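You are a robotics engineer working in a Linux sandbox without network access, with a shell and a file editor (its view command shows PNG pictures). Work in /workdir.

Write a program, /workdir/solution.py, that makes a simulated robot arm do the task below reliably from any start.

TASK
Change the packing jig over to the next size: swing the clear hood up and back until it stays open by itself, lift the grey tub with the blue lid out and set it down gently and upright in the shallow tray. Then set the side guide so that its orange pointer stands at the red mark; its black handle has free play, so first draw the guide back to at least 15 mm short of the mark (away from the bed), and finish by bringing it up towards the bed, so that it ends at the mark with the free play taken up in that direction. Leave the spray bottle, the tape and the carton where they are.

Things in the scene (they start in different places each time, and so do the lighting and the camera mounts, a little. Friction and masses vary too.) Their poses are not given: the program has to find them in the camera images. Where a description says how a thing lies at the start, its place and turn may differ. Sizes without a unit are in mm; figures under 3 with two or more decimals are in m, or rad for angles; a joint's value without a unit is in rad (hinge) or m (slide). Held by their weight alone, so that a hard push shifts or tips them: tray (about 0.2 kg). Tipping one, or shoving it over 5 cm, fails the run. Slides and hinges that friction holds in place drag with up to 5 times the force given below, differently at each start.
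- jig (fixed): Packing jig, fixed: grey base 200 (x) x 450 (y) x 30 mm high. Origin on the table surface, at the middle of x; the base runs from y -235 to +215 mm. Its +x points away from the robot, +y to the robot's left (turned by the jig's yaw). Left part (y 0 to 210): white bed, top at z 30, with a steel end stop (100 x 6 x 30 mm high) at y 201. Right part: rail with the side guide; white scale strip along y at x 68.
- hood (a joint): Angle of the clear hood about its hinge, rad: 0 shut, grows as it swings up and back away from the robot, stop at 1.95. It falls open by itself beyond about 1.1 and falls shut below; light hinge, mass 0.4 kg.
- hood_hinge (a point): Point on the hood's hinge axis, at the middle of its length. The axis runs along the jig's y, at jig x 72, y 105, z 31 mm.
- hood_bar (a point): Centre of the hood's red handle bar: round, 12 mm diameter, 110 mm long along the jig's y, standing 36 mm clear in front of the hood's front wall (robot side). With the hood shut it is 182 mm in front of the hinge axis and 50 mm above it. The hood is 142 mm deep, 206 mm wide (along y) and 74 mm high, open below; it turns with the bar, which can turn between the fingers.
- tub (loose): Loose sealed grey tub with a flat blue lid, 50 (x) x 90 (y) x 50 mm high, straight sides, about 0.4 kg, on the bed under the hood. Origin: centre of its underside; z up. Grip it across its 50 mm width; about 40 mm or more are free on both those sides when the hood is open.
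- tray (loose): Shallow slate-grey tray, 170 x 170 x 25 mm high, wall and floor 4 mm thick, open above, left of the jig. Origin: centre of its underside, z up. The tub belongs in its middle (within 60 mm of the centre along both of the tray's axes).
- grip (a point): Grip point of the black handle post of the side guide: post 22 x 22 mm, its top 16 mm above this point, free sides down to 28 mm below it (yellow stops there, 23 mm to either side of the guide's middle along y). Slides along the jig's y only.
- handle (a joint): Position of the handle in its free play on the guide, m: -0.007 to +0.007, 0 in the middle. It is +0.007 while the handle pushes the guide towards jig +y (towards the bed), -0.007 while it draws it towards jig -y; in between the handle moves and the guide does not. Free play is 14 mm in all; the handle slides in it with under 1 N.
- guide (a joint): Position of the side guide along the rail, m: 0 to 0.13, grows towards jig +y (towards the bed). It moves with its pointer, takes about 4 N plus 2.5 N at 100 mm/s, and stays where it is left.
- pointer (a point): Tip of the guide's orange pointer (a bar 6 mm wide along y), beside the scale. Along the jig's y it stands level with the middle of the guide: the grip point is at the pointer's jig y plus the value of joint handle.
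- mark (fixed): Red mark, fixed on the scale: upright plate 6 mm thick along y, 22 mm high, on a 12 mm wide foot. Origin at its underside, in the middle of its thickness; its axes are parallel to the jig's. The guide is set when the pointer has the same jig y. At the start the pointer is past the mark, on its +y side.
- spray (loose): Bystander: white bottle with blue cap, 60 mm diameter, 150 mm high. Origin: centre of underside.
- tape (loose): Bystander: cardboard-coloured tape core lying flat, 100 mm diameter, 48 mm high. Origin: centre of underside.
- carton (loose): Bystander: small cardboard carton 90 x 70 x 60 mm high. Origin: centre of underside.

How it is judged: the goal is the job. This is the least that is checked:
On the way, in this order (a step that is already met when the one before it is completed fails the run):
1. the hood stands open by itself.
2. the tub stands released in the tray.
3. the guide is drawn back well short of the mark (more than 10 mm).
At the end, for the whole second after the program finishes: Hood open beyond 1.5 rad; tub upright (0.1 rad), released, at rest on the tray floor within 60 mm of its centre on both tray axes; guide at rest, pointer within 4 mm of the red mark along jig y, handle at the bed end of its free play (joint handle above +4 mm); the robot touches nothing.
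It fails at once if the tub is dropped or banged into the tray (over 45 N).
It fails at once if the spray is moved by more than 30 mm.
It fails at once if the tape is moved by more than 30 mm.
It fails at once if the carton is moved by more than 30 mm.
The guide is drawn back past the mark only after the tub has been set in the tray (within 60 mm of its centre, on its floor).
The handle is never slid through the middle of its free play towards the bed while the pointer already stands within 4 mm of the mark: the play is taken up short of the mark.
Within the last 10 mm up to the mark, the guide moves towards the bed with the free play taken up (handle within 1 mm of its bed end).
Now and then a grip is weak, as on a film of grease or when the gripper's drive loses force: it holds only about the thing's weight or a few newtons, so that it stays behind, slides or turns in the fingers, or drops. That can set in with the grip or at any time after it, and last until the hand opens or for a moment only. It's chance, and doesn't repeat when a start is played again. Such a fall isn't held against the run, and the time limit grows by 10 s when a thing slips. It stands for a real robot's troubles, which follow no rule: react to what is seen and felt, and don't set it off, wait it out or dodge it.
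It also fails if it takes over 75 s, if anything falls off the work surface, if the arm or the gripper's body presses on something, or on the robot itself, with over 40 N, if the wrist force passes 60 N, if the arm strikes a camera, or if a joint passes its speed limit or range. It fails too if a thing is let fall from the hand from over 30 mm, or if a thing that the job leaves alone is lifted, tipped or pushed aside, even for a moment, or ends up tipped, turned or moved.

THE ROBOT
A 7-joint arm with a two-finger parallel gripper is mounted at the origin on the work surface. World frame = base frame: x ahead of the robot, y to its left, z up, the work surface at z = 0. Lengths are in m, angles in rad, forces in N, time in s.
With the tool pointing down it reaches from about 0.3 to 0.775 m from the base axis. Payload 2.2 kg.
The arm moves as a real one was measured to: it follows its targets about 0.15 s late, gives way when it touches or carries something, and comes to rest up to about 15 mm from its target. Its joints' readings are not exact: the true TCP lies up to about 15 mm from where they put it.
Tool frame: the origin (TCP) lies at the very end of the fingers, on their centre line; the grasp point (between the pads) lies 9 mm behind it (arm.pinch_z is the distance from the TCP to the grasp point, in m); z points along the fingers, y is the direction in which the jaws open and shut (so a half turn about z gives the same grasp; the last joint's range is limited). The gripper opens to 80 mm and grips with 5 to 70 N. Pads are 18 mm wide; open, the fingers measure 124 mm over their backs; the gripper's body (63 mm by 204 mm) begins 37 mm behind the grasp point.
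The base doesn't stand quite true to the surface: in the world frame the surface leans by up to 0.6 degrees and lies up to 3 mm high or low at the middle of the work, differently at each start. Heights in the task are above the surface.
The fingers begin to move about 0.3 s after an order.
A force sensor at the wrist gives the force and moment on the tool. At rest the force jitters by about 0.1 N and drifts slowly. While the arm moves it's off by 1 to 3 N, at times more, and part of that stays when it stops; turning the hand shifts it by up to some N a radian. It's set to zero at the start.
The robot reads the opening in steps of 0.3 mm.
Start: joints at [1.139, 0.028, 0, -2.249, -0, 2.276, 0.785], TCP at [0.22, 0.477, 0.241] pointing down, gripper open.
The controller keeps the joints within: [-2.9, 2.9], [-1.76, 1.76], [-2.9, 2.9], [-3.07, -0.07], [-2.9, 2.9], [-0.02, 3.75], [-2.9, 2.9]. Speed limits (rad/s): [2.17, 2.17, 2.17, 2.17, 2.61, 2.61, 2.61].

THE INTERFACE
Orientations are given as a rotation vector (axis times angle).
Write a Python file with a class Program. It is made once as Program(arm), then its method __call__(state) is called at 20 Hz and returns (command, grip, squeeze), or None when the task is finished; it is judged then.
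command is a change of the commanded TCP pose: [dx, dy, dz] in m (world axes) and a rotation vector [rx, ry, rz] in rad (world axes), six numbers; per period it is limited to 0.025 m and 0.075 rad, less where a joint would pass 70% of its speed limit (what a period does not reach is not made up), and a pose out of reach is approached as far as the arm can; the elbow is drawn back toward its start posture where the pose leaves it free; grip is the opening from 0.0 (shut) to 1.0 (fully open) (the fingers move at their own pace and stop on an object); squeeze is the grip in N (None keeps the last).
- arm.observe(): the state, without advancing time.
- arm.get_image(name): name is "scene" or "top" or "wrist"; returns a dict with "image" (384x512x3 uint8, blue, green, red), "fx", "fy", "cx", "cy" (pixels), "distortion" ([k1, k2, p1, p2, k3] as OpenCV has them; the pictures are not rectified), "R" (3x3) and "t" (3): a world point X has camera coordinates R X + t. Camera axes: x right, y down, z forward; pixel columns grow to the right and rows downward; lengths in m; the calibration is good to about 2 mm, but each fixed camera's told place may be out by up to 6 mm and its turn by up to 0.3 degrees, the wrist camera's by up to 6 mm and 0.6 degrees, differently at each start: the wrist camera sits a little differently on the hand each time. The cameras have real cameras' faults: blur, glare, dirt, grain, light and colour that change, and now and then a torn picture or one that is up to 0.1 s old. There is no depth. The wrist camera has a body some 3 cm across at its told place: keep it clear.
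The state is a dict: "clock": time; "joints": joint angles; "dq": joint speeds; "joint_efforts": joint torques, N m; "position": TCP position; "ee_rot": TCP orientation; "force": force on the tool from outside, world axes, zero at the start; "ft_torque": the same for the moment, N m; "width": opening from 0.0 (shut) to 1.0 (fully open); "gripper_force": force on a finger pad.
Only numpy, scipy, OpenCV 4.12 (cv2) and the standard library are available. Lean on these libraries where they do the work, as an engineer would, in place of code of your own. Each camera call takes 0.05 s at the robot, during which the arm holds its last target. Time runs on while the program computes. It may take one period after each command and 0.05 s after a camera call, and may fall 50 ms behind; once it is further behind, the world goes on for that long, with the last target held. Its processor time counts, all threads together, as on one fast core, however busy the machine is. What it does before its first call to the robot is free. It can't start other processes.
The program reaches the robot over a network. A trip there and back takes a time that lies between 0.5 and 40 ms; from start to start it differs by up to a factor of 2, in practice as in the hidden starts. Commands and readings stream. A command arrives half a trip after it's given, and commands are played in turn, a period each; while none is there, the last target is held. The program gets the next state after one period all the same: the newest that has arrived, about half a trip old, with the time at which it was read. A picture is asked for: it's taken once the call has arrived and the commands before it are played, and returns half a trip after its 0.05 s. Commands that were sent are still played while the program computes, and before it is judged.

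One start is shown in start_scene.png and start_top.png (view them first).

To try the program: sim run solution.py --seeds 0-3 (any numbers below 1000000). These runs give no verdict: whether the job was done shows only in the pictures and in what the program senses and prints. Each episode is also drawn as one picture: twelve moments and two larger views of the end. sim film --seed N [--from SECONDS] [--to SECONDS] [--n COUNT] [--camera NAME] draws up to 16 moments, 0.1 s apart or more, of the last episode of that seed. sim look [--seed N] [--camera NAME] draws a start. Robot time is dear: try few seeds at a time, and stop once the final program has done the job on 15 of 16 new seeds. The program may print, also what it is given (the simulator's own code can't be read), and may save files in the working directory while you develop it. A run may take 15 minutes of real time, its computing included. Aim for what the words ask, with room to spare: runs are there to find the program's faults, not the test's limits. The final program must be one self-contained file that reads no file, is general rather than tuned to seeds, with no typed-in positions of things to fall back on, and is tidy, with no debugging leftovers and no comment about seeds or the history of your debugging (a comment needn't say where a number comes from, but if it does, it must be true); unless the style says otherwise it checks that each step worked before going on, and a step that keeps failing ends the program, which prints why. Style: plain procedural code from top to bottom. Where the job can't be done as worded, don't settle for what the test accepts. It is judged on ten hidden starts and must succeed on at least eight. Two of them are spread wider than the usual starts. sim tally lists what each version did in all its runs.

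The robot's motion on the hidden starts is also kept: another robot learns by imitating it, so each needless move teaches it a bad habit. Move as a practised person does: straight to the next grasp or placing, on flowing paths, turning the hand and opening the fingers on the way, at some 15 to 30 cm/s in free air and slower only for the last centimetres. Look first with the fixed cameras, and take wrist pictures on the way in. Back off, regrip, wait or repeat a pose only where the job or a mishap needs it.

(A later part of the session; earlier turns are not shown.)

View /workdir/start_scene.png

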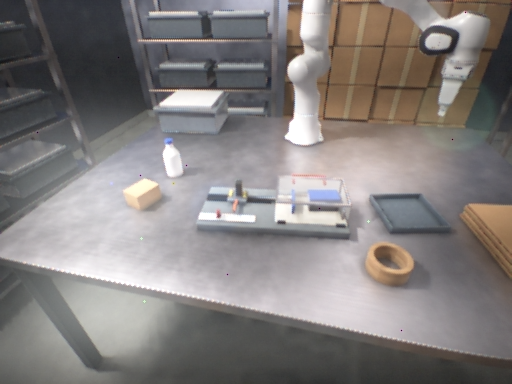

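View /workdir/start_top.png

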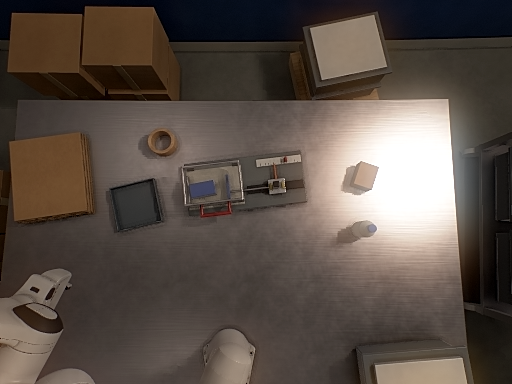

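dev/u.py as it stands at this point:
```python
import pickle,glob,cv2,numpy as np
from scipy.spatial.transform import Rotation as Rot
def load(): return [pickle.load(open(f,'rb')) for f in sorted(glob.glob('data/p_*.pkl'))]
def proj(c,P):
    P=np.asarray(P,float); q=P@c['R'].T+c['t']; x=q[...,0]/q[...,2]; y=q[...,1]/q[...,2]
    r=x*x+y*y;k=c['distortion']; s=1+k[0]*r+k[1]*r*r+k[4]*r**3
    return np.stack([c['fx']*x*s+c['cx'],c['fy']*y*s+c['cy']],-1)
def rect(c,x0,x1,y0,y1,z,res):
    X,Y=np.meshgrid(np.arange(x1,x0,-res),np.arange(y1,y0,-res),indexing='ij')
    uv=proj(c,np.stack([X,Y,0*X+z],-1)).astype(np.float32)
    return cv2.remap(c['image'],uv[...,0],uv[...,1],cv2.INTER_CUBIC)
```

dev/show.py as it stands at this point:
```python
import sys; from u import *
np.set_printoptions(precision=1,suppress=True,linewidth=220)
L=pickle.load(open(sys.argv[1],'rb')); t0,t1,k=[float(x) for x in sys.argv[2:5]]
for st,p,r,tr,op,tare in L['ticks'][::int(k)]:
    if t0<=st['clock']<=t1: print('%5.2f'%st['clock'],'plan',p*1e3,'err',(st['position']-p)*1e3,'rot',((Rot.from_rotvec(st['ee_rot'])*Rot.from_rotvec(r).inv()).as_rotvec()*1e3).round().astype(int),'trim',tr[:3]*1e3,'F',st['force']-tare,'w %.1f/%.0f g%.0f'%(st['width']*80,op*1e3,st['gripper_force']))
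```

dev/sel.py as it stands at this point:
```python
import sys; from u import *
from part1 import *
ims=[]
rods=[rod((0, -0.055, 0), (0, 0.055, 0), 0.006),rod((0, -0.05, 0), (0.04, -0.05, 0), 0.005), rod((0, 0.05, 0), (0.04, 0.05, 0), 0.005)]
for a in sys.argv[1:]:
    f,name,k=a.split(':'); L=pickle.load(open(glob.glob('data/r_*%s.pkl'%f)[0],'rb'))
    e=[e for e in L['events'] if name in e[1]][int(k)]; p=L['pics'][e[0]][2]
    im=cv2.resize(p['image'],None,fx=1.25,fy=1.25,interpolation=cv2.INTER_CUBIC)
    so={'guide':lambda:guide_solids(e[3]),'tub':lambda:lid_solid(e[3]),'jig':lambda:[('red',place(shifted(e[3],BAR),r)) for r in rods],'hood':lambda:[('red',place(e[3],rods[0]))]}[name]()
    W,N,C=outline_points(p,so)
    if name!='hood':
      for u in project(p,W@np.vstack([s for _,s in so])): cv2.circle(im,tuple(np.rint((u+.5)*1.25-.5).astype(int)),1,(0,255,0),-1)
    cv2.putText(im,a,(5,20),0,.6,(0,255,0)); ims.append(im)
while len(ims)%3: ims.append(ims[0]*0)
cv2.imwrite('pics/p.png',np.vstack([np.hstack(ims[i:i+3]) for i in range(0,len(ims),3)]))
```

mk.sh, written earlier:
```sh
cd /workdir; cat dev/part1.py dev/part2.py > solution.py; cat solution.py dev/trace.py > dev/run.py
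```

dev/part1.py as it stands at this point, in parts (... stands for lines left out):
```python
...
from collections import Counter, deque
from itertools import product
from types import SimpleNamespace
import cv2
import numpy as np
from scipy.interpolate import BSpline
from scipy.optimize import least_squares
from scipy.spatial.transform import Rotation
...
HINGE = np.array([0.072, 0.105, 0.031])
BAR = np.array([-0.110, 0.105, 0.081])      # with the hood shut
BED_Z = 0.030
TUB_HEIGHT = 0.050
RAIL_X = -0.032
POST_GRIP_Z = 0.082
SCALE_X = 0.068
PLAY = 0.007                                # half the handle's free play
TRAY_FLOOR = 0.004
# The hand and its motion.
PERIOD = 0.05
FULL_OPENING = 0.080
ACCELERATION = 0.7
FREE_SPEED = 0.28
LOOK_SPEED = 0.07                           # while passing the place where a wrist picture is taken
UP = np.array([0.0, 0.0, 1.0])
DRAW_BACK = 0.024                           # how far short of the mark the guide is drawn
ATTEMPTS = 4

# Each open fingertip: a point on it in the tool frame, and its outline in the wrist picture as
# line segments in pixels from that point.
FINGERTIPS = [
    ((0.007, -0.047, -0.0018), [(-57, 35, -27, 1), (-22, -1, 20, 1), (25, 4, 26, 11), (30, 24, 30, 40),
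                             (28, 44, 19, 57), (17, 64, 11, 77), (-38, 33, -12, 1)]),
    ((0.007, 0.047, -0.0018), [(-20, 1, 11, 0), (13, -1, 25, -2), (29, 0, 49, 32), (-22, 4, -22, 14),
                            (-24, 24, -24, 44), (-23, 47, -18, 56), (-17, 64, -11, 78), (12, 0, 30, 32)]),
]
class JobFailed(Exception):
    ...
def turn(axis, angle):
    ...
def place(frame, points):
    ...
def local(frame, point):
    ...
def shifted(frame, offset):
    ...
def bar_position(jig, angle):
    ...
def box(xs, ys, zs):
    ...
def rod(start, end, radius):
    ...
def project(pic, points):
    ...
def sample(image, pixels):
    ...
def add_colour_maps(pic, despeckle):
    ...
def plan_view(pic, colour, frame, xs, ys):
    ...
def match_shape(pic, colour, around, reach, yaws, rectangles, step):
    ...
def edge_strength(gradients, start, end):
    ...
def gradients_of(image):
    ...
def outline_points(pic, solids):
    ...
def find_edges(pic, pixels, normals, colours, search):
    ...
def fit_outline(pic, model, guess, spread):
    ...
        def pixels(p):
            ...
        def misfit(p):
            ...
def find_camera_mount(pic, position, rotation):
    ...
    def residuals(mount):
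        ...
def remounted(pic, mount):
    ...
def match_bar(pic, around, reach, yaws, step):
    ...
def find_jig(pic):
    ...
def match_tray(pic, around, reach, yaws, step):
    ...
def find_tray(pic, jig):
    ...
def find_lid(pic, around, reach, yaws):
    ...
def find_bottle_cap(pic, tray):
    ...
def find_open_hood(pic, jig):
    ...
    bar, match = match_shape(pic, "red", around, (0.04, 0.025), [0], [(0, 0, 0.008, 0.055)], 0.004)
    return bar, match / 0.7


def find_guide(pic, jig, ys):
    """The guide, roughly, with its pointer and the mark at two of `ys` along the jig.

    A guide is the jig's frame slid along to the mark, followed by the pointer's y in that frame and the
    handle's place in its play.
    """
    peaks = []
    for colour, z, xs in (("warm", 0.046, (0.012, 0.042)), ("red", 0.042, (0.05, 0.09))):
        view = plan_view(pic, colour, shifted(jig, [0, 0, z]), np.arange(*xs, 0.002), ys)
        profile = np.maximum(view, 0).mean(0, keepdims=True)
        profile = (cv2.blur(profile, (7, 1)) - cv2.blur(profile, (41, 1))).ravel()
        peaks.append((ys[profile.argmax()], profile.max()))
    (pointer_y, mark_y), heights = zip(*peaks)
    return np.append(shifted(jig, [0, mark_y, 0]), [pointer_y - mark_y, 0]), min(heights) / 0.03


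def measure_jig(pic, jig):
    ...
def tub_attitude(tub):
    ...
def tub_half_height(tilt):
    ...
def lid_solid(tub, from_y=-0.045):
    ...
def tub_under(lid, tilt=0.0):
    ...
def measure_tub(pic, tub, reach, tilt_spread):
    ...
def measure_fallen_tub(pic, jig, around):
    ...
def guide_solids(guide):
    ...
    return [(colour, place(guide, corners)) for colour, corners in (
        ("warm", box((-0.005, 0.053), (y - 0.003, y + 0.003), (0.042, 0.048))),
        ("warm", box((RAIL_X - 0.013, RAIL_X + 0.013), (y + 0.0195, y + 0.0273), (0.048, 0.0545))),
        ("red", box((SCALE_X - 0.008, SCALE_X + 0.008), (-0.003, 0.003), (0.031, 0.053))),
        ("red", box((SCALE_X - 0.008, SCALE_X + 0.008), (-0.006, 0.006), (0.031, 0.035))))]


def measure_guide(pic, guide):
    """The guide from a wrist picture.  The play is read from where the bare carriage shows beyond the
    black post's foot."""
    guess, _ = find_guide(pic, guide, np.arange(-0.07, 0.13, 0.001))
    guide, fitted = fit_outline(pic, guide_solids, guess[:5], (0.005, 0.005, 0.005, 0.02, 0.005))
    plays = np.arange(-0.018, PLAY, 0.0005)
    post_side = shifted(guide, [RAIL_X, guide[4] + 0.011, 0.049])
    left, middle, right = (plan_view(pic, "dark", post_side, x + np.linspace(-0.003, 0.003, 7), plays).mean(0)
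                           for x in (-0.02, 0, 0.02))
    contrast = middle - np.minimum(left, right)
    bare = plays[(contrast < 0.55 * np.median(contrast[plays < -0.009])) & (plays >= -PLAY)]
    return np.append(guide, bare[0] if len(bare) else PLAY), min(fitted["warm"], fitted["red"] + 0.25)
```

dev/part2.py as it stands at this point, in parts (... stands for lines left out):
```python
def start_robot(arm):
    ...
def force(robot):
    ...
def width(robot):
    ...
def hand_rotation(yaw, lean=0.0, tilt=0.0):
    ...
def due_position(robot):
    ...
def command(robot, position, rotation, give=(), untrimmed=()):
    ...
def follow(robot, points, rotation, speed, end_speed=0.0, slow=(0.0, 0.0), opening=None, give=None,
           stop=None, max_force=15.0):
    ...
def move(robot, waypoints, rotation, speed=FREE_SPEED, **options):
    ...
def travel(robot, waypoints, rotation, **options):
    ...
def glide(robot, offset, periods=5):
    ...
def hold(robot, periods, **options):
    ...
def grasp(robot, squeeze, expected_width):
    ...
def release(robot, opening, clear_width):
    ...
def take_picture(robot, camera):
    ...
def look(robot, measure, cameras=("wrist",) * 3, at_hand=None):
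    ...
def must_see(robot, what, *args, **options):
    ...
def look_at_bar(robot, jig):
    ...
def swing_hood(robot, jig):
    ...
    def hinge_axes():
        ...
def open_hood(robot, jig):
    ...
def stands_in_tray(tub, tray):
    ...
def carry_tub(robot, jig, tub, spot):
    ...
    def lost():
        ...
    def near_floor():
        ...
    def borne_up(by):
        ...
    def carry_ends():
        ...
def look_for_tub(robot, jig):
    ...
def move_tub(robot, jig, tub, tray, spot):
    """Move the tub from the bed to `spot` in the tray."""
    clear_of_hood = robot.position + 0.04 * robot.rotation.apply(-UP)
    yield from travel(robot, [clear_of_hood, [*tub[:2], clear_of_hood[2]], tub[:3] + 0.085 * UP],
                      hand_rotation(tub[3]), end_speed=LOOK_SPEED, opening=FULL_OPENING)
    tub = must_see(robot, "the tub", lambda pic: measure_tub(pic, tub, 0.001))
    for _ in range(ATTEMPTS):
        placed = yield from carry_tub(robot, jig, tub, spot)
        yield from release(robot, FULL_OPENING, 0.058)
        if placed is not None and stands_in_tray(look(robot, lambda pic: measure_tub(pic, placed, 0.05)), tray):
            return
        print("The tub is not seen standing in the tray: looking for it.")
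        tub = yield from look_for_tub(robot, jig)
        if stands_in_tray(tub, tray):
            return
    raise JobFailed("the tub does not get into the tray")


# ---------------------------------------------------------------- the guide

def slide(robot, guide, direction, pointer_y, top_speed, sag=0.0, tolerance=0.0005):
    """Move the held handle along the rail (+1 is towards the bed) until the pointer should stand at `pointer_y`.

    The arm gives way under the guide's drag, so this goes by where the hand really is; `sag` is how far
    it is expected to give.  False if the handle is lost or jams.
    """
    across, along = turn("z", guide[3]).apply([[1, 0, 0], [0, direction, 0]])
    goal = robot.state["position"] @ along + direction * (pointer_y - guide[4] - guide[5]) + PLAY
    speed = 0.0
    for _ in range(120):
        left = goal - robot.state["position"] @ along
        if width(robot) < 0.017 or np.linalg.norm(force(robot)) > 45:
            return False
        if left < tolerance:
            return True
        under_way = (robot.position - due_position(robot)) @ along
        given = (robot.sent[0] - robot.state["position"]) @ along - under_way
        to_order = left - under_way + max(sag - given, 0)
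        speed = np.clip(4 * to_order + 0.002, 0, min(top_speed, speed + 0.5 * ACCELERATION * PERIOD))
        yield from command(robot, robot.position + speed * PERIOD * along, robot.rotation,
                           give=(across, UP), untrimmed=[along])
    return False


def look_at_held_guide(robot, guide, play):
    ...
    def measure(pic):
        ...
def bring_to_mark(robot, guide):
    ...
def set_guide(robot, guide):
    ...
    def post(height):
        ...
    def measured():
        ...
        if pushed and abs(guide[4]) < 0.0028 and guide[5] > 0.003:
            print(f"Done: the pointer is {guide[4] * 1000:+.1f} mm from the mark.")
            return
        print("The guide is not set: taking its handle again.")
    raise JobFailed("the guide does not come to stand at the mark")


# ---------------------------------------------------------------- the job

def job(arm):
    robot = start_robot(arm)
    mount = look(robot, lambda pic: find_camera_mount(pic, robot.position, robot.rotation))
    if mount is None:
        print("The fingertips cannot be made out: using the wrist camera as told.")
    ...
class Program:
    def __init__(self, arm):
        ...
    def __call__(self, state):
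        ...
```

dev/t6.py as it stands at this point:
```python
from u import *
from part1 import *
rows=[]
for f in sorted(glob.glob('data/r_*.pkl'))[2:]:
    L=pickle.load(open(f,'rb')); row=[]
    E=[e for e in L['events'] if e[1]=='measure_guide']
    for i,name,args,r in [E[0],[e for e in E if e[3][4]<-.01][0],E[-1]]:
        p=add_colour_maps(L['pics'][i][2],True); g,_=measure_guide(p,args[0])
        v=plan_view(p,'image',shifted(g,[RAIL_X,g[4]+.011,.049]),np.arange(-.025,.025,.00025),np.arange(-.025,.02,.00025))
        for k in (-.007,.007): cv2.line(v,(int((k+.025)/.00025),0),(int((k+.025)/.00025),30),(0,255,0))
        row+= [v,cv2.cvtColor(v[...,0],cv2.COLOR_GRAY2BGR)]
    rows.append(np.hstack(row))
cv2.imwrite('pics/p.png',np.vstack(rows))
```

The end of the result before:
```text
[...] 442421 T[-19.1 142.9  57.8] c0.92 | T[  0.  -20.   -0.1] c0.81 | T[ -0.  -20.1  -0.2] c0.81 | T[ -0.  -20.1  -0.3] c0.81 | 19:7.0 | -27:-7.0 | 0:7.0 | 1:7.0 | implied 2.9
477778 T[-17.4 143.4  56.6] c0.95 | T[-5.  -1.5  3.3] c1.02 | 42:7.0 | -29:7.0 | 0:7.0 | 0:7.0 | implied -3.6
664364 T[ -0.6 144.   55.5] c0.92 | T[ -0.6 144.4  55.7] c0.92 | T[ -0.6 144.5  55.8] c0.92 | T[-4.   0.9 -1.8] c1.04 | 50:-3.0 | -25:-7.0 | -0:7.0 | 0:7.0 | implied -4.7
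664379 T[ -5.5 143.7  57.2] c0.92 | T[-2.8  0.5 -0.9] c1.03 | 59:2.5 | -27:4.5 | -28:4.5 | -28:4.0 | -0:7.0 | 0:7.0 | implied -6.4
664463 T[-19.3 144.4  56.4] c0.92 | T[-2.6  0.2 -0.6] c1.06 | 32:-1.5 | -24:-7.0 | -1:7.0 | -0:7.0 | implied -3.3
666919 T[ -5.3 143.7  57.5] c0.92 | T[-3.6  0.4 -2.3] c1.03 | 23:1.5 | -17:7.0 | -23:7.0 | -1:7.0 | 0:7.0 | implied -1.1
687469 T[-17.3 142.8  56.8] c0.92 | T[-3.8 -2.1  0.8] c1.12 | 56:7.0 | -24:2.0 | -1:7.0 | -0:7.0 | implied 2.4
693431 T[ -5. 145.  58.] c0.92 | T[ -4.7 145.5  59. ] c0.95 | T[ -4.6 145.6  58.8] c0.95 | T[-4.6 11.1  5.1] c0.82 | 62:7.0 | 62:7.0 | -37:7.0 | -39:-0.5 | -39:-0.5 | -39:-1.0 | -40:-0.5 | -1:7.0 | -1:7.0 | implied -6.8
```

```bash
cd /workdir; python3 - <<'E'
s=open('dev/part1.py').read()
s=s[:s.index("def measure_guide")]+'''def measure_guide(pic, guide):
    """The guide from a wrist picture."""
    guess, _ = find_guide(pic, guide, np.arange(-0.07, 0.13, 0.001))
    guide, fitted = fit_outline(pic, guide_solids, guess, (0.005, 0.005, 0.005, 0.02, 0.005))
    return guide, min(fitted["warm"], fitted["red"] + 0.25)      # the mark is often at the picture's edge


def play_shows(pic, guide):
    """Whether bright bare carriage shows between the black post and the stop on the bed side."""
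    plays = np.arange(-0.012, 0.003, 0.0005)
    post_side = shifted(guide, [RAIL_X, guide[4] + 0.011, 0.049])
    dark = plan_view(pic, "dark", post_side, np.linspace(-0.007, 0.007, 8), plays).mean(0)
    return dark[plays > -PLAY].min() < np.median(dark[plays < -0.009]) - 0.13
'''
s=s.replace('''    A guide is the jig's frame slid along to the mark, followed by the pointer's y in that frame and the
    handle's place in its play.
''','''    A guide is the jig's frame slid along to the mark, followed by the pointer's y in that frame.
''').replace("[pointer_y - mark_y, 0])","pointer_y - mark_y)").replace("DRAW_BACK = 0.024 ","DRAW_BACK = 0.025 ")
s=s.replace("ATTEMPTS = 4","WELL_SHORT = 0.018                          # and how far short it must then be seen\nATTEMPTS = 4")
open('dev/part1.py','w').write(s)
s=open('dev/part2.py').read()
s=s.replace("measure_tub(pic, tub, 0.001)","measure_tub(pic, tub, (0.012, 0.006), 0.001)")
s=s.replace('''        if placed is not None and stands_in_tray(look(robot, lambda pic: measure_tub(pic, placed, 0.05)), tray):
            return
''','''        if placed is not None:
            if stands_in_tray(look(robot, lambda pic: measure_tub(pic, placed, (0.02, 0.02), 0.05)), tray):
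                return
''')
old=s[s.index("def slide("):s.index("# ---------------------------------------------------------------- the job")]
s=s.replace(old,'''def slide(robot, guide, distance, top_speed, sag=0.0, tolerance=0.0005):
    """Move the held handle `distance` along the rail, positive towards the bed.

    The arm gives way under the guide's drag, so this goes by where the hand really is; `sag` is how far
    it is expected to give.  False if the handle is lost or jams.
    """
    across, along = turn("z", guide[3]).apply([[1, 0, 0], [0, np.sign(distance), 0]])
    goal = robot.state["position"] @ along + abs(distance)
    speed = 0.0
    for _ in range(120):
        left = goal - robot.state["position"] @ along
        if width(robot) < 0.017 or np.linalg.norm(force(robot)) > 45:
            return False
        if left < tolerance:
            return True
        under_way = (robot.position - due_position(robot)) @ along
        given = (robot.sent[0] - robot.state["position"]) @ along - under_way
        to_order = left - under_way + max(sag - given, 0)
        speed = np.clip(4 * to_order + 0.002, 0, min(top_speed, speed + 0.5 * ACCELERATION * PERIOD))
        yield from command(robot, robot.position + speed * PERIOD * along, robot.rotation,
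                           give=(across, UP), untrimmed=[along])
    return False


def look_at_held_guide(robot, guide, play):
    """The guide while the hand holds its handle at one end of the play.  None if the grip has slipped."""
    def measure(pic):
        measured, confidence = measure_guide(pic, guide)
        return (measured, pic["hand"]), confidence

    seen = look(robot, measure)
    if seen is None:
        return None
    guide, hand_then = seen
    hand_y = local(guide, robot.state["position"])[1]
    guide[4] += hand_y - local(guide, hand_then)[1]
    return guide if abs(hand_y - guide[4] - play) < 0.012 else None


def bring_to_mark(robot, guide):
    """With the handle held: draw the guide back, then push it up to the mark.  True if it got there."""
    to_draw = PLAY                              # the handle may be anywhere in its play: reckon with the middle
    to_take_up = sag = 0.0
    for _ in range(2):
        if guide[4] < -WELL_SHORT:
            break
        if not (yield from slide(robot, guide, -(guide[4] + to_draw + DRAW_BACK), 0.08, tolerance=0.002)):
            return False
        guide = look_at_held_guide(robot, guide, -PLAY)
        if guide is None:
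            return False
        to_draw, to_take_up = 0.0, 2 * PLAY
        sag = 0.8 * np.linalg.norm((robot.sent[0] - robot.state["position"])[:2])
    if guide[4] >= -WELL_SHORT:
        return False
    for top_speed in (0.07, 0.025, 0.025):
        if not (yield from slide(robot, guide, to_take_up - guide[4] + 0.0005, top_speed, sag)):
            return False
        guide = look_at_held_guide(robot, guide, PLAY)
        if guide is None:
            return False
        if guide[4] > -0.0015:
            return True
        to_take_up = sag = 0.0
    return False


def set_guide(robot, guide):
    """Set the side guide to the mark, with its play taken up towards the bed."""
    def over_rail(y, height):
        return place(guide, [RAIL_X, y, POST_GRIP_Z - robot.arm.pinch_z + height])

    def measure(pic):
        measured, confidence = measure_guide(pic, guide)
        return (measured, play_shows(pic, measured)), confidence

    opening, high = 0.044, guide[2] + 0.17
    view = over_rail(guide[4], 0.06)
    yield from travel(robot, [robot.position + 0.02 * UP, [*robot.position[:2], high], [*view[:2], high], view],
                      hand_rotation(guide[3]), end_speed=LOOK_SPEED, opening=opening)
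    guide, _ = must_see(robot, "the pointer and the mark", measure)
    along = turn("z", guide[3]).apply([0, 1, 0])
    for _ in range(ATTEMPTS):
        way_down = [over_rail(guide[4], 0.04), over_rail(guide[4], 0)]
        pushed = ((yield from move(robot, way_down, hand_rotation(guide[3]), 0.12, slow=(0.012, 0.06)))
                  and (yield from grasp(robot, 70.0, 0.022))
                  and (yield from bring_to_mark(robot, guide)))

        # Most of the load comes off the arm before the fingers open, so that the hand does not spring on.
        robot.opening = opening
        yield from glide(robot, 0.7 * ((robot.state["position"] - robot.sent[0]) @ along) * along)
        yield from release(robot, opening, 0.032)
        way_up = [robot.position + 0.05 * UP] if pushed else [robot.position + 0.06 * UP, over_rail(0, 0.07)]
        yield from travel(robot, way_up, robot.rotation)
        yield from hold(robot, 3)
        guide, loose = must_see(robot, "the pointer and the mark", measure)
        if pushed and abs(guide[4]) < 0.0028 and not loose:
            print(f"Done: the pointer is {guide[4] * 1000:+.1f} mm from the mark.")
            return
        print("The guide is not set: taking its handle again.")
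    raise JobFailed("the guide does not come to stand at the mark")


''')
open('dev/part2.py','w').write(s)
E
sh dev/mk.sh
python3 - <<'E'
import sys; sys.path.insert(0,'dev')
from u import *
from part1 import *
o=[]
for f in sorted(glob.glob('data/r_*.pkl'))[2:]:
    L=pickle.load(open(f,'rb')); E=[e for e in L['events'] if e[1]=='measure_guide']
    if E: p=add_colour_maps(L['pics'][E[-1][0]][2],True); o.append(bool(play_shows(p,measure_guide(p,E[-1][3])[0])))
print(o)
E
sim run dev/run.py --seeds 24,26,27,28 | grep -v drawn
f(){ sed "s/@MODE@/'$1'/" dev/fault.py | cat dev/run.py - > dev/f_$2.py; sim run dev/f_$2.py --seeds $2; }; f "hood guide" 29
```

```text
[False, False, False, False, False, False, False, False, False, False, False, False, False, False, False, False]
seed 24: ran (23.94 s)
  peaks (forces smoothed over 0.04 s; joint_speed as a share of its limit): {'wrist_N': 14.6, 'joint_speed': 0.55}
  printed:
    2.71 measure_jig [ 568.4 -184.1    6.5  -17.2] c=0.86 red=0.86 warm=0.32
    2.79 measure_jig [ 568.8 -184.3    4.6  -11.9] c=0.96 red=0.96 warm=0.28
    4.38 grasp True err [-0.7  0.7  0.5] F [-2.6  0.5  6.3] w 11.1
    7.23 find_open_hood [752.9 -77.4 188.5 -11.9] c=1.23 
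    8.57 measure_tub [565.5 -39.2  62.7 -27.    0.    0. ] c=0.92 blue=0.74
    10.20 grasp True err [-1.1  0.3  1.9] F [-4.2  0.6  5.5] w 49.6
    13.35 measure_tub [532.3 260.7  39.2  -3.3  10.7  16.1] c=0.73 blue=0.58
    16.19 measure_guide [ 569.7 -348.2    8.1  -12.7   61.9] c=0.48 red=1.00 warm=0.48
    16.19 measure_guide [ 569.6 -347.6    8.2  -15.    62.1] c=0.97 red=0.95 warm=0.97
    17.72 grasp True err [-0.8  1.   1.1] F [1.3 0.  0.5] w 21.3
    19.52 measure_guide [ 570.4 -346.9    8.5  -14.4  -30.9] c=0.97 red=0.97 warm=0.97
    21.25 measure_guide [ 570.6 -346.5    8.3  -13.3   -0.5] c=0.94 red=1.00 warm=0.94
    22.53 measure_guide [ 569.2 -347.6    7.9  -17.4   -0.3] c=1.00 red=1.00 warm=1.00
    Done: the pointer is -0.3 mm from the mark.
    data/r_1799216840171.pkl
seed 26: ran (24.07 s)
  peaks (forces smoothed over 0.04 s; joint_speed as a share of its limit): {'wrist_N': 13.86, 'joint_speed': 0.58}
  printed:
    2.81 measure_jig [ 523.6 -231.1    2.8   34. ] c=0.96 red=0.96 warm=0.60
    2.90 measure_jig [ 524.  -230.4    2.8   35.7] c=0.96 red=0.96 warm=0.44
    4.49 grasp True err [-0.7  0.5 -0.6] F [-0.7  0.5  2.3] w 11.1
    7.34 find_open_hood [ 703.8 -143.   186.6   35.7] c=1.04 
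    8.69 measure_tub [510.1 -88.3  58.5   9.5  -0.    0. ] c=0.95 blue=0.76
    10.38 grasp True err [-0.9 -0.   1.5] F [-3.6  0.6  5.1] w 49.3
    13.88 measure_tub [410.4 215.8  28.9   9.8  28.9  40.2] c=0.96 blue=0.77
    16.77 measure_guide [ 534.  -396.1    5.8   34.3   64.1] c=0.96 red=1.00 warm=0.96
    18.27 grasp True err [-0.5  1.5  0.6] F [0.4 0.2 0.9] w 21.6
    19.92 measure_guide [ 535.5 -393.2    7.7   30.7  -26.1] c=0.99 red=0.75 warm=0.99
    21.37 measure_guide [ 535.  -393.6    7.1   32.3    0.9] c=0.97 red=0.97 warm=0.97
    22.66 measure_guide [ 533.8 -394.5    6.3   29.6    1.6] c=0.98 red=1.00 warm=0.98
    Done: the pointer is +1.6 mm from the mark.
    data/r_1799216841715.pkl
seed 27: ran (23.83 s)
  peaks (forces smoothed over 0.04 s; joint_speed as a share of its limit): {'wrist_N': 16.11, 'joint_speed': 0.6}
  printed:
    2.82 measure_jig [ 522.9 -220.3    5.4  -57.8] c=1.00 red=1.00 warm=0.56
    2.91 measure_jig [ 522.9 -219.7    5.8  -57.6] c=1.00 red=1.00 warm=0.56
    4.50 grasp True err [-3.4  0.9 -0.2] F [-2.4  0.6  6. ] w 11.1
    7.35 find_open_hood [ 710.  -149.3  189.6  -57.6] c=1.07 
    8.69 measure_tub [ 517.5  -73.6   65.  -115.1    0.     0. ] c=0.92 blue=0.74
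    10.34 grasp True err [-1.   0.5  1.7] F [-3.3  0.7  5.1] w 49.6
    13.69 measure_tub [383.2 224.7  36.3  -7.8  17.  -18. ] c=1.07 blue=0.85
    16.59 measure_guide [ 516.6 -376.5    8.2  -57.5   52.2] c=1.00 red=1.00 warm=1.00
    18.08 grasp True err [-0.5  1.5  0.4] F [-1.2  0.2  2.2] w 21.3
    19.63 measure_guide [ 516.7 -374.3    9.9  -64.9  -21.6] c=0.99 red=0.96 warm=0.99
    21.12 measure_guide [ 516.5 -374.3    9.7  -63.6    0.6] c=0.97 red=0.97 warm=0.97
    22.42 measure_guide [ 515.9 -375.4    8.6  -63.6    1.3] c=0.98 red=1.00 warm=0.98
    Done: the pointer is +1.3 mm from the mark.
    data/r_1799216841314.pkl
seed 28: ran (23.48 s)
  peaks (forces smoothed over 0.04 s; joint_speed as a share of its limit): {'wrist_N': 15.36, 'joint_speed': 0.38}
  printed:
    2.41 measure_jig [ 636.   -62.     8.8 -134.4] c=0.86 red=0.86 warm=0.40
    2.49 measure_jig [ 636.1  -61.1    9.7 -131.2] c=0.98 red=0.98 warm=0.08
    4.08 grasp True err [-1.3  0.7  1.7] F [-5.  -0.6  7.6] w 11.1
    6.67 find_open_hood [ 831.9   -5.2  193.5 -131.2] c=0.39 
    6.67 find_open_hood [ 837.1   34.5  193.5 -131.2] c=1.29 
    8.10 measure_tub [646.2  83.5  67.5 -88.5   0.   -0. ] c=0.92 blue=0.74
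    9.73 grasp True err [-1.8 -0.4  2. ] F [-1.5  0.   2. ] w 49.6
    12.93 measure_tub [ 576.1  335.5   39.6 -147.    18.3   -8.8] c=0.98 blue=0.78
    15.57 measure_guide [ 614.7 -232.    12.8 -142.2   65.9] c=1.00 red=0.90 warm=1.00
    17.06 grasp True err [-0.7  0.4  1.4] F [-3.3  0.9  5.1] w 21.3
    18.96 measure_guide [ 616.  -231.    12.6 -144.9  -28.3] c=0.97 red=0.87 warm=0.97
    20.79 measure_guide [ 615.8 -230.4   12.8 -145.3   -1.1] c=0.97 red=0.91 warm=0.97
    22.08 measure_guide [ 615.  -231.7   11.8 -144.3   -0.9] c=0.93 red=0.76 warm=0.93
    Done: the pointer is -0.9 mm from the mark.
    data/r_1799216841497.pkl
4 run
seed 29: ran (38.88 s)
  peaks (forces smoothed over 0.04 s; joint_speed as a share of its limit): {'wrist_N': 46.02, 'joint_speed': 0.48}
  printed:
    2.47 measure_jig [ 568.5 -105.8    7.4  -81. ] c=0.84 red=0.84 warm=0.92
    2.56 measure_jig [ 569.2 -105.8    6.5  -74.4] c=0.91 red=0.91 warm=0.80
    4.60 grasp False err [ 0.2  0.3 -0.6] F [-5.4  0.5  2.3] w 6.4
    5.25 find_open_hood [765.5 -39.2 190.3 -74.4] c=0.00 
    5.25 find_open_hood [780.2  -4.2 190.3 -74.4] c=0.00 
    5.25 find_open_hood [792.7   2.9 190.3 -74.4] c=0.00 
    The hood is not open: going for its bar again.
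    6.12 measure_jig [ 569.7 -105.5    8.   -74.8] c=0.95 red=0.95 warm=0.58
    6.22 measure_jig [ 569.5 -106.     7.1  -74.6] c=0.95 red=0.95 warm=0.52
    7.86 grasp True err [-1.8 -0.5  2. ] F [-4.8 -0.1  7.9] w 11.1
    10.46 find_open_hood [761.4   9.  190.9 -74.6] c=0.95 
    11.80 measure_tub [560.5  37.4  61.6 -59.2  -0.    0. ] c=0.95 blue=0.76
    13.50 grasp True err [-1.4  0.2  1.7] F [-3.3 -0.3  5.1] w 49.6
    16.85 measure_tub [517.5 314.5  32.9 -67.2 -12.6 -15.6] c=1.09 blue=0.87
    19.65 measure_guide [ 559.1 -292.5    9.4  -63.8   85.2] c=0.73 red=1.00 warm=0.73
    21.14 grasp True err [-0.7  0.7  0.8] F [-2.4  0.5  3.6] w 21.9
    23.54 measure_guide [ 558.3 -290.2    9.4  -69.2   83.8] c=0.97 red=1.00 warm=0.97
    The guide is not set: taking its handle again.
    25.58 grasp True err [-0.2 -0.6 -0.5] F [-3.2  1.3  3.6] w 21.3
    31.98 measure_guide [ 558.1 -289.4   10.8  -80.   -26.4] c=0.98 red=1.00 warm=0.98
    The guide is not set: taking its handle again.
    33.67 grasp True err [-1.7  0.8  2.2] F [-3.3  4.1  6.2] w 21.3
    35.17 measure_guide [ 558.9 -287.9   11.4  -78.9  -14.2] c=0.94 red=0.94 warm=0.94
    36.17 measure_guide [ 558.8 -288.1   11.4  -79.     0.7] c=0.97 red=0.94 warm=0.97
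    37.48 measure_guide [ 558.  -289.2   10.7  -78.8    1.1] c=0.95 red=1.00 warm=0.95
    Done: the pointer is +1.1 mm from the mark.
    data/r_1799216876892.pkl
seed 29 drawn, picture: /workdir/pics/film_52_29.png
1 run
```

```bash
cd /workdir; python3 dev/show.py data/r_1799216876892.pkl 21 33 4;  python3 dev/sel.py 876892:guide:0 876892:guide:1 876892:guide:2
```

View /workdir/pics/p.png

```text
21.19 plan [ 532.5 -208.1   82.6] err [0.3 2.9 1. ] rot [  4  -9 -13] trim [ 4.1 -1.5 -0.5] F [-2.   0.4  3.5] w 21.9/0 g5
21.39 plan [ 531.6 -222.1   82.6] err [ 1.1 16.   1. ] rot [  6 -11 -12] trim [ 4.1 -1.5 -0.2] F [-0.3  0.5  0.2] w 21.9/0 g5
21.59 plan [ 530.5 -238.1   82.6] err [ 1.4 21.3  1.2] rot [  4 -14 -11] trim [ 4.1 -1.5 -0.2] F [ 1.6  5.4 -0. ] w 21.9/0 g5
21.79 plan [ 529.5 -254.1   82.6] err [ 2.  28.7  0.4] rot [  7 -18  -6] trim [ 4.1 -1.5 -0.2] F [-0.8  7.2  0.1] w 21.9/0 g5
21.99 plan [ 529.9 -247.7   82.6] err [ 1.  -2.   1.4] rot [ -2 -26  -8] trim [ 4.1 -1.5 -0.2] F [-0.1 -1.2  0.1] w 1.6/44 g0
22.19 plan [ 530.4 -240.8   82.6] err [  1.5 -15.   -0.5] rot [ -2 -28  -3] trim [ 4.1 -1.5 -0.2] F [-1.  -1.8 -0.6] w 0.6/44 g0
22.39 plan [ 530.4 -240.8   82.6] err [ 8.1 -0.2 -1.1] rot [  5 -30  23] trim [ 4.1 -1.5 -0.2] F [0.3 1.1 0.2] w 12.1/44 g0
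22.59 plan [ 530.4 -240.8   82.6] err [ 7.5 -0.8 -1.2] rot [  4 -28  26] trim [ 4.1 -1.5 -0.2] F [-0.3 -0.3  0. ] w 31.8/44 g0
22.79 plan [ 530.3 -241.5   96.2] err [  6.3   0.1 -15.3] rot [  3 -21  22] trim [ 1.5 -1.2  0.4] F [-0.4  0.   0.1] w 43.6/44 g0
22.99 plan [ 529.4 -255.2  132.8] err [  7.2  13.5 -48.6] rot [  1 -15  17] trim [ 1.  -1.   0.6] F [-0.5 -0.4 -1.6] w 43.9/44 g0
23.19 plan [ 527.7 -283.1  150.8] err [ 11.6  31.4 -34.1] rot [ -3 -17  10] trim [ 0.6 -0.8  0.7] F [ 1.4  1.1 -1.2] w 43.9/44 g0
23.39 plan [ 527.2 -290.4  152.6] err [4.6 9.9 0.2] rot [ -6 -17 -19] trim [ 0.3 -0.6  0.6] F [-1.2 -2.1  2.9] w 43.9/44 g0
23.68 plan [ 527.4 -287.2  151.5] err [-1.  -3.3  1. ] rot [ -2  -9 -21] trim [ 0.5 -0.4  0.4] F [-0.2  0.4 -0.1] w 43.9/44 g0
23.88 plan [ 528.5 -267.1  143.6] err [ -1.1 -21.1   8.1] rot [ -1  -8 -15] trim [ 0.5 -0.6  0.5] F [-0.4 -0.5  0.5] w 43.9/44 g0
24.08 plan [ 529.8 -245.9  133.4] err [  1.3 -27.2  12.9] rot [10 -1  9] trim [ 0.3 -0.4  0.4] F [-0.1 -1.1  0.2] w 43.9/44 g0
24.28 plan [ 530.9 -226.3  120.4] err [ -0.4 -21.8  15. ] rot [23 22 21] trim [ 0.2 -0.3  0.3] F [ 0.4  0.1 -0.4] w 43.9/44 g0
24.48 plan [ 531.8 -210.5  103.2] err [ -1.8 -17.6  21.1] rot [24 29 21] trim [ 0.2 -0.4  0.2] F [0.1 0.2 0.3] w 43.9/44 g0
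24.68 plan [ 532.1 -205.    88.8] err [-2.3 -6.4 19.3] rot [22 29 18] trim [ 0.3 -0.4  0.1] F [-1.  -0.5  0.5] w 43.9/44 g0
24.88 plan [ 532.2 -204.4   82.6] err [-2.4  0.6  8.3] rot [18 27 16] trim [ 0.5 -0.6 -0.1] F [ 0.5 -0.   0.2] w 43.9/0 g0
25.08 plan [ 532.2 -204.4   82.6] err [-2.   0.4 -0.7] rot [15 24 14] trim [ 1.1 -0.7 -0. ] F [-0.1 -0.1 -0.4] w 43.9/0 g0
25.28 plan [ 532.2 -204.4   82.6] err [-0.8 -0.2 -0.7] rot [12 19 12] trim [ 1.5 -0.7  0.4] F [-0.   0.2 -0.2] w 41.3/0 g0
25.48 plan [ 532.2 -204.4   82.6] err [ 0.5 -0.9 -0.2] rot [ 9 13  8] trim [ 1.5 -0.4  0.6] F [0.1 0.1 0.1] w 22.6/0 g0
25.68 plan [ 531.8 -209.7   82.6] err [ 0.8  4.3 -0.2] rot [ 7 13  4] trim [ 1.3 -0.3  0.9] F [-3.2  1.3  4. ] w 21.3/0 g70
25.88 plan [ 530.7 -225.1   82.6] err [ 1.8 19.6 -0.2] rot [ 6 11  4] trim [ 1.1 -0.3  1.2] F [-2.9  4.2  4.1] w 21.3/0 g70
26.08 plan [ 529.6 -241.1   82.6] err [ 2.6 32.7 -0. ] rot [ 5  8 -1] trim [ 1.1 -0.3  1.4] F [ 3.5  9.3 -2.2] w 21.3/0 g70
26.28 plan [ 528.5 -257.1   82.6] err [ 2.7 36.2  0.1] rot [ 2 -1 -6] trim [ 1.6 -0.3  1.3] F [ 4.7 10.  -2.2] w 21.3/0 g70
26.48 plan [ 527.4 -273.    82.6] err [ 2.7 35.4  0.4] rot [-1 -6 -6] trim [ 2.  -0.4  1.3] F [ 4.   9.8 -1.2] w 21.3/0 g70
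26.68 plan [ 526.3 -289.    82.6] err [ 2.7 35.2  0.7] rot [ -4 -12  -7] trim [ 2.  -0.4  1.3] F [ 3.1  9.8 -1.7] w 21.3/0 g70
26.88 plan [ 525.2 -305.    82.6] err [ 2.7 35.2  0.9] rot [ -7 -16 -13] trim [ 2.  -0.4  1.3] F [3.  9.9 0.4] w 21.3/0 g70
27.08 plan [ 524.1 -320.9   82.6] err [ 2.6 35.4  1.2] rot [ -6 -14 -12] trim [ 2.  -0.4  1.3] F [ 2.7 10.1  1.3] w 21.3/0 g70
27.28 plan [ 523.4 -331.2   82.6] err [ 2.2 29.7  1.4] rot [ -6 -13 -12] trim [ 2.  -0.4  1.3] F [2.5 9.8 1.3] w 21.3/0 g70
27.48 plan [ 523.1 -335.    82.6] err [ 1.5 20.9  1.6] rot [ -4 -11 -11] trim [ 2.  -0.4  1.5] F [ 2.3 17.3  6.4] w 21.3/0 g70
27.68 plan [ 522.9 -338.5   82.6] err [ 1.7 24.5  1.7] rot [ -1  -6 -10] trim [ 2.  -0.4  1.6] F [ 0.8 14.1  2.3] w 21.3/0 g70
27.88 plan [ 522.6 -341.8   82.6] err [ 1.9 27.6  1.7] rot [ 1 -3 -9] trim [ 2.  -0.4  1.6] F [ 0.7 17.   2.6] w 21.3/0 g70
28.08 plan [ 522.4 -345.    82.6] err [ 2.1 30.7  1.7] rot [ 3  0 -7] trim [ 2.  -0.4  1.7] F [ 0.6 19.9  2.7] w 21.3/0 g70
28.28 plan [ 522.2 -348.2   82.6] err [ 2.3 33.7  1.8] rot [ 5  2 -6] trim [ 2.  -0.4  1.8] F [ 0.4 22.4  3.1] w 21.3/0 g70
28.48 plan [ 522.  -351.3   82.6] err [ 2.5 36.6  1.8] rot [ 8  3 -6] trim [ 2.  -0.4  2. ] F [ 0.3 24.8  3.3] w 21.3/0 g70
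28.68 plan [ 521.8 -354.3   82.6] err [ 2.7 39.5  1.8] rot [10  4 -5] trim [ 2.  -0.4  2.2] F [ 0.1 27.2  3.5] w 21.3/0 g70
28.88 plan [ 521.6 -357.3   82.6] err [ 2.9 42.4  1.8] rot [11  4 -4] trim [ 2.  -0.4  2.4] F [-0.1 29.3  3.5] w 21.3/0 g70
29.08 plan [ 521.4 -360.2   82.6] err [ 3.  45.2  1.8] rot [13  4 -4] trim [ 2.  -0.4  2.7] F [-0.1 31.2  3.6] w 21.3/0 g70
29.28 plan [ 521.2 -363.1   82.6] err [ 3.2 47.9  1.9] rot [14  4 -3] trim [ 2.  -0.4  3. ] F [-0.2 33.2  3.8] w 21.3/0 g70
29.48 plan [ 521.  -365.8   82.6] err [ 3.4 50.6  1.9] rot [14  4 -3] trim [ 2.  -0.4  3.3] F [-0.2 35.   3.8] w 21.3/0 g70
29.68 plan [ 520.8 -368.6   82.6] err [ 3.6 53.2  1.9] rot [15  4 -3] trim [ 1.9 -0.3  3.6] F [-0.3 36.8  3.8] w 21.3/0 g70
29.88 plan [ 520.6 -371.3   82.6] err [ 3.7 55.8  1.9] rot [15  4 -2] trim [ 1.8 -0.3  3.9] F [-0.3 38.7  3.9] w 21.3/0 g70
30.08 plan [ 520.4 -373.9   82.6] err [ 3.9 58.3  2. ] rot [15  4 -2] trim [ 1.7 -0.3  4.3] F [-0.2 40.3  3.7] w 21.3/0 g70
30.28 plan [ 520.2 -376.5   82.6] err [ 4.1 60.7  2. ] rot [17  4 -1] trim [ 1.5 -0.3  4.6] F [-0.2 42.4  3.9] w 21.3/0 g70
30.48 plan [ 520.1 -379.    82.6] err [ 4.2 63.1  2. ] rot [20  5 -1] trim [ 1.4 -0.3  4.9] F [-0.3 44.1  3.8] w 21.3/0 g70
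30.68 plan [ 521.7 -352.8   82.6] err [ 2.5 36.8  2. ] rot [22  5  0] trim [ 1.3 -0.3  5. ] F [-0.1 46.   3.8] w 21.3/44 g70
30.88 plan [ 522.9 -334.9   82.6] err [ 1.7 20.2  1.7] rot [23  6  1] trim [ 1.3 -0.3  5. ] F [-4.3 26.3  6.8] w 21.3/44 g70
31.08 plan [ 522.9 -334.9   83.4] err [-0.2  4.2  3.4] rot [-16  -8   6] trim [ 1.3 -0.4  4.8] F [-0.6 -1.6  0.2] w 33.1/44 g0
31.28 plan [ 523.  -333.3  103.2] err [ -1.2  -1.  -15.7] rot [-24  -9   6] trim [ 1.6 -0.5  3.7] F [ 0.   0.  -0.1] w 43.9/44 g0
31.48 plan [ 524.4 -314.5  140. ] err [  1.1 -20.8 -46.1] rot [-31 -19   7] trim [ 1.4 -0.4  3.2] F [-0.1  0.1 -2. ] w 43.9/44 g0
31.68 plan [ 526.1 -291.2  151.8] err [  9.5 -37.  -23.1] rot [-40 -40  21] trim [ 0.9 -0.2  2.8] F [ 0.5 -1.9 -0.2] w 43.9/44 g0
31.88 plan [ 526.4 -288.   152.6] err [11.8 -8.5  1.7] rot [-32 -38  30] trim [0.4 0.  2.2] F [0.8 0.7 1.6] w 43.9/44 g0
32.17 plan [ 525.9 -292.7  146.9] err [4.9 5.2 4.9] rot [-28 -25  28] trim [-0.9 -0.2  2.3] F [-0.1 -0.1 -0.3] w 43.9/44 g0
32.38 plan [ 524.9 -304.4  127.3] err [ 4.1 14.8 23.7] rot [-28 -23  28] trim [-1.4 -0.2  2.2] F [0.6 1.1 0.6] w 43.9/44 g0
32.58 plan [ 524.2 -311.3  105.2] err [-5.1 12.6 31.5] rot [-19  -2  12] trim [-1.2 -0.5  1.6] F [ 0.5 -0.2 -0.5] w 43.9/44 g0
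32.77 plan [ 524.1 -313.    90.1] err [-8.4  7.5 22.1] rot [-17   3   2] trim [-0.6 -0.7  1.2] F [-0.3 -0.3 -1. ] w 43.9/44 g0
32.98 plan [ 524.1 -313.2   84. ] err [-6.3  5.   8.3] rot [-17   4   0] trim [ 0.2 -1.1  1. ] F [ 0.6  0.4 -0.3] w 43.9/0 g0
```

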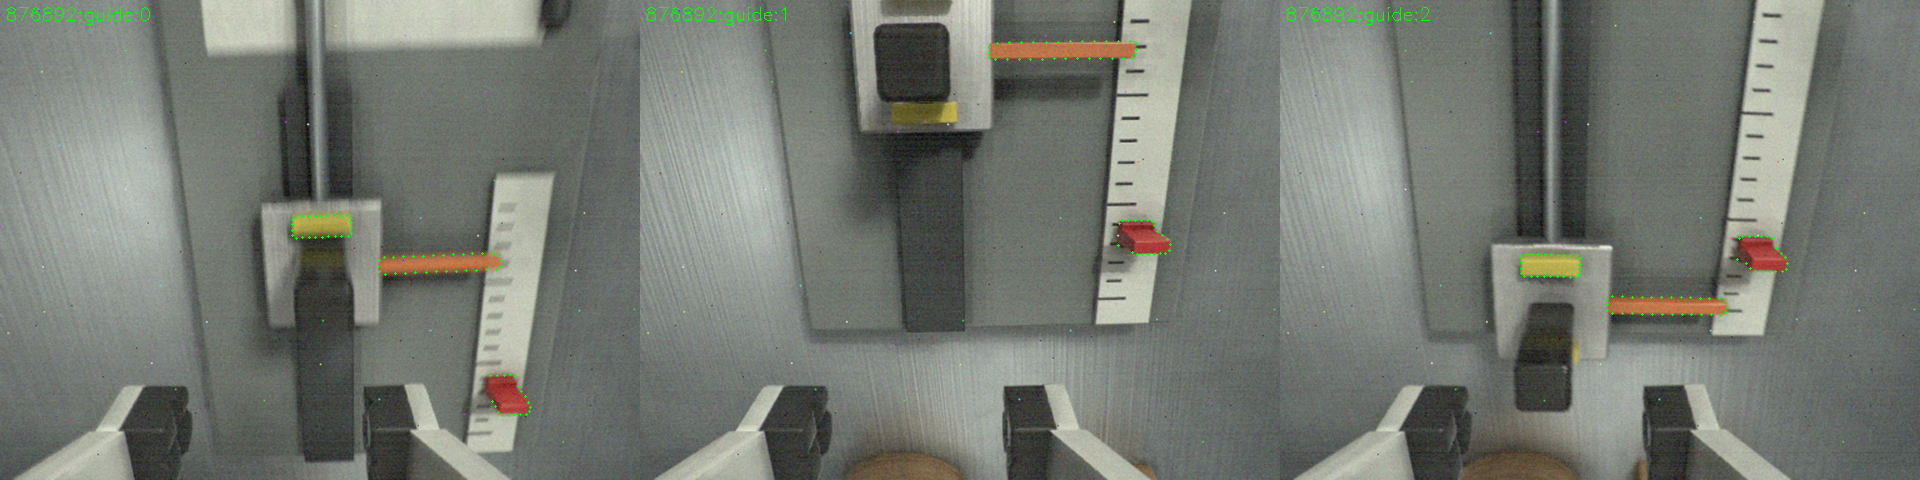

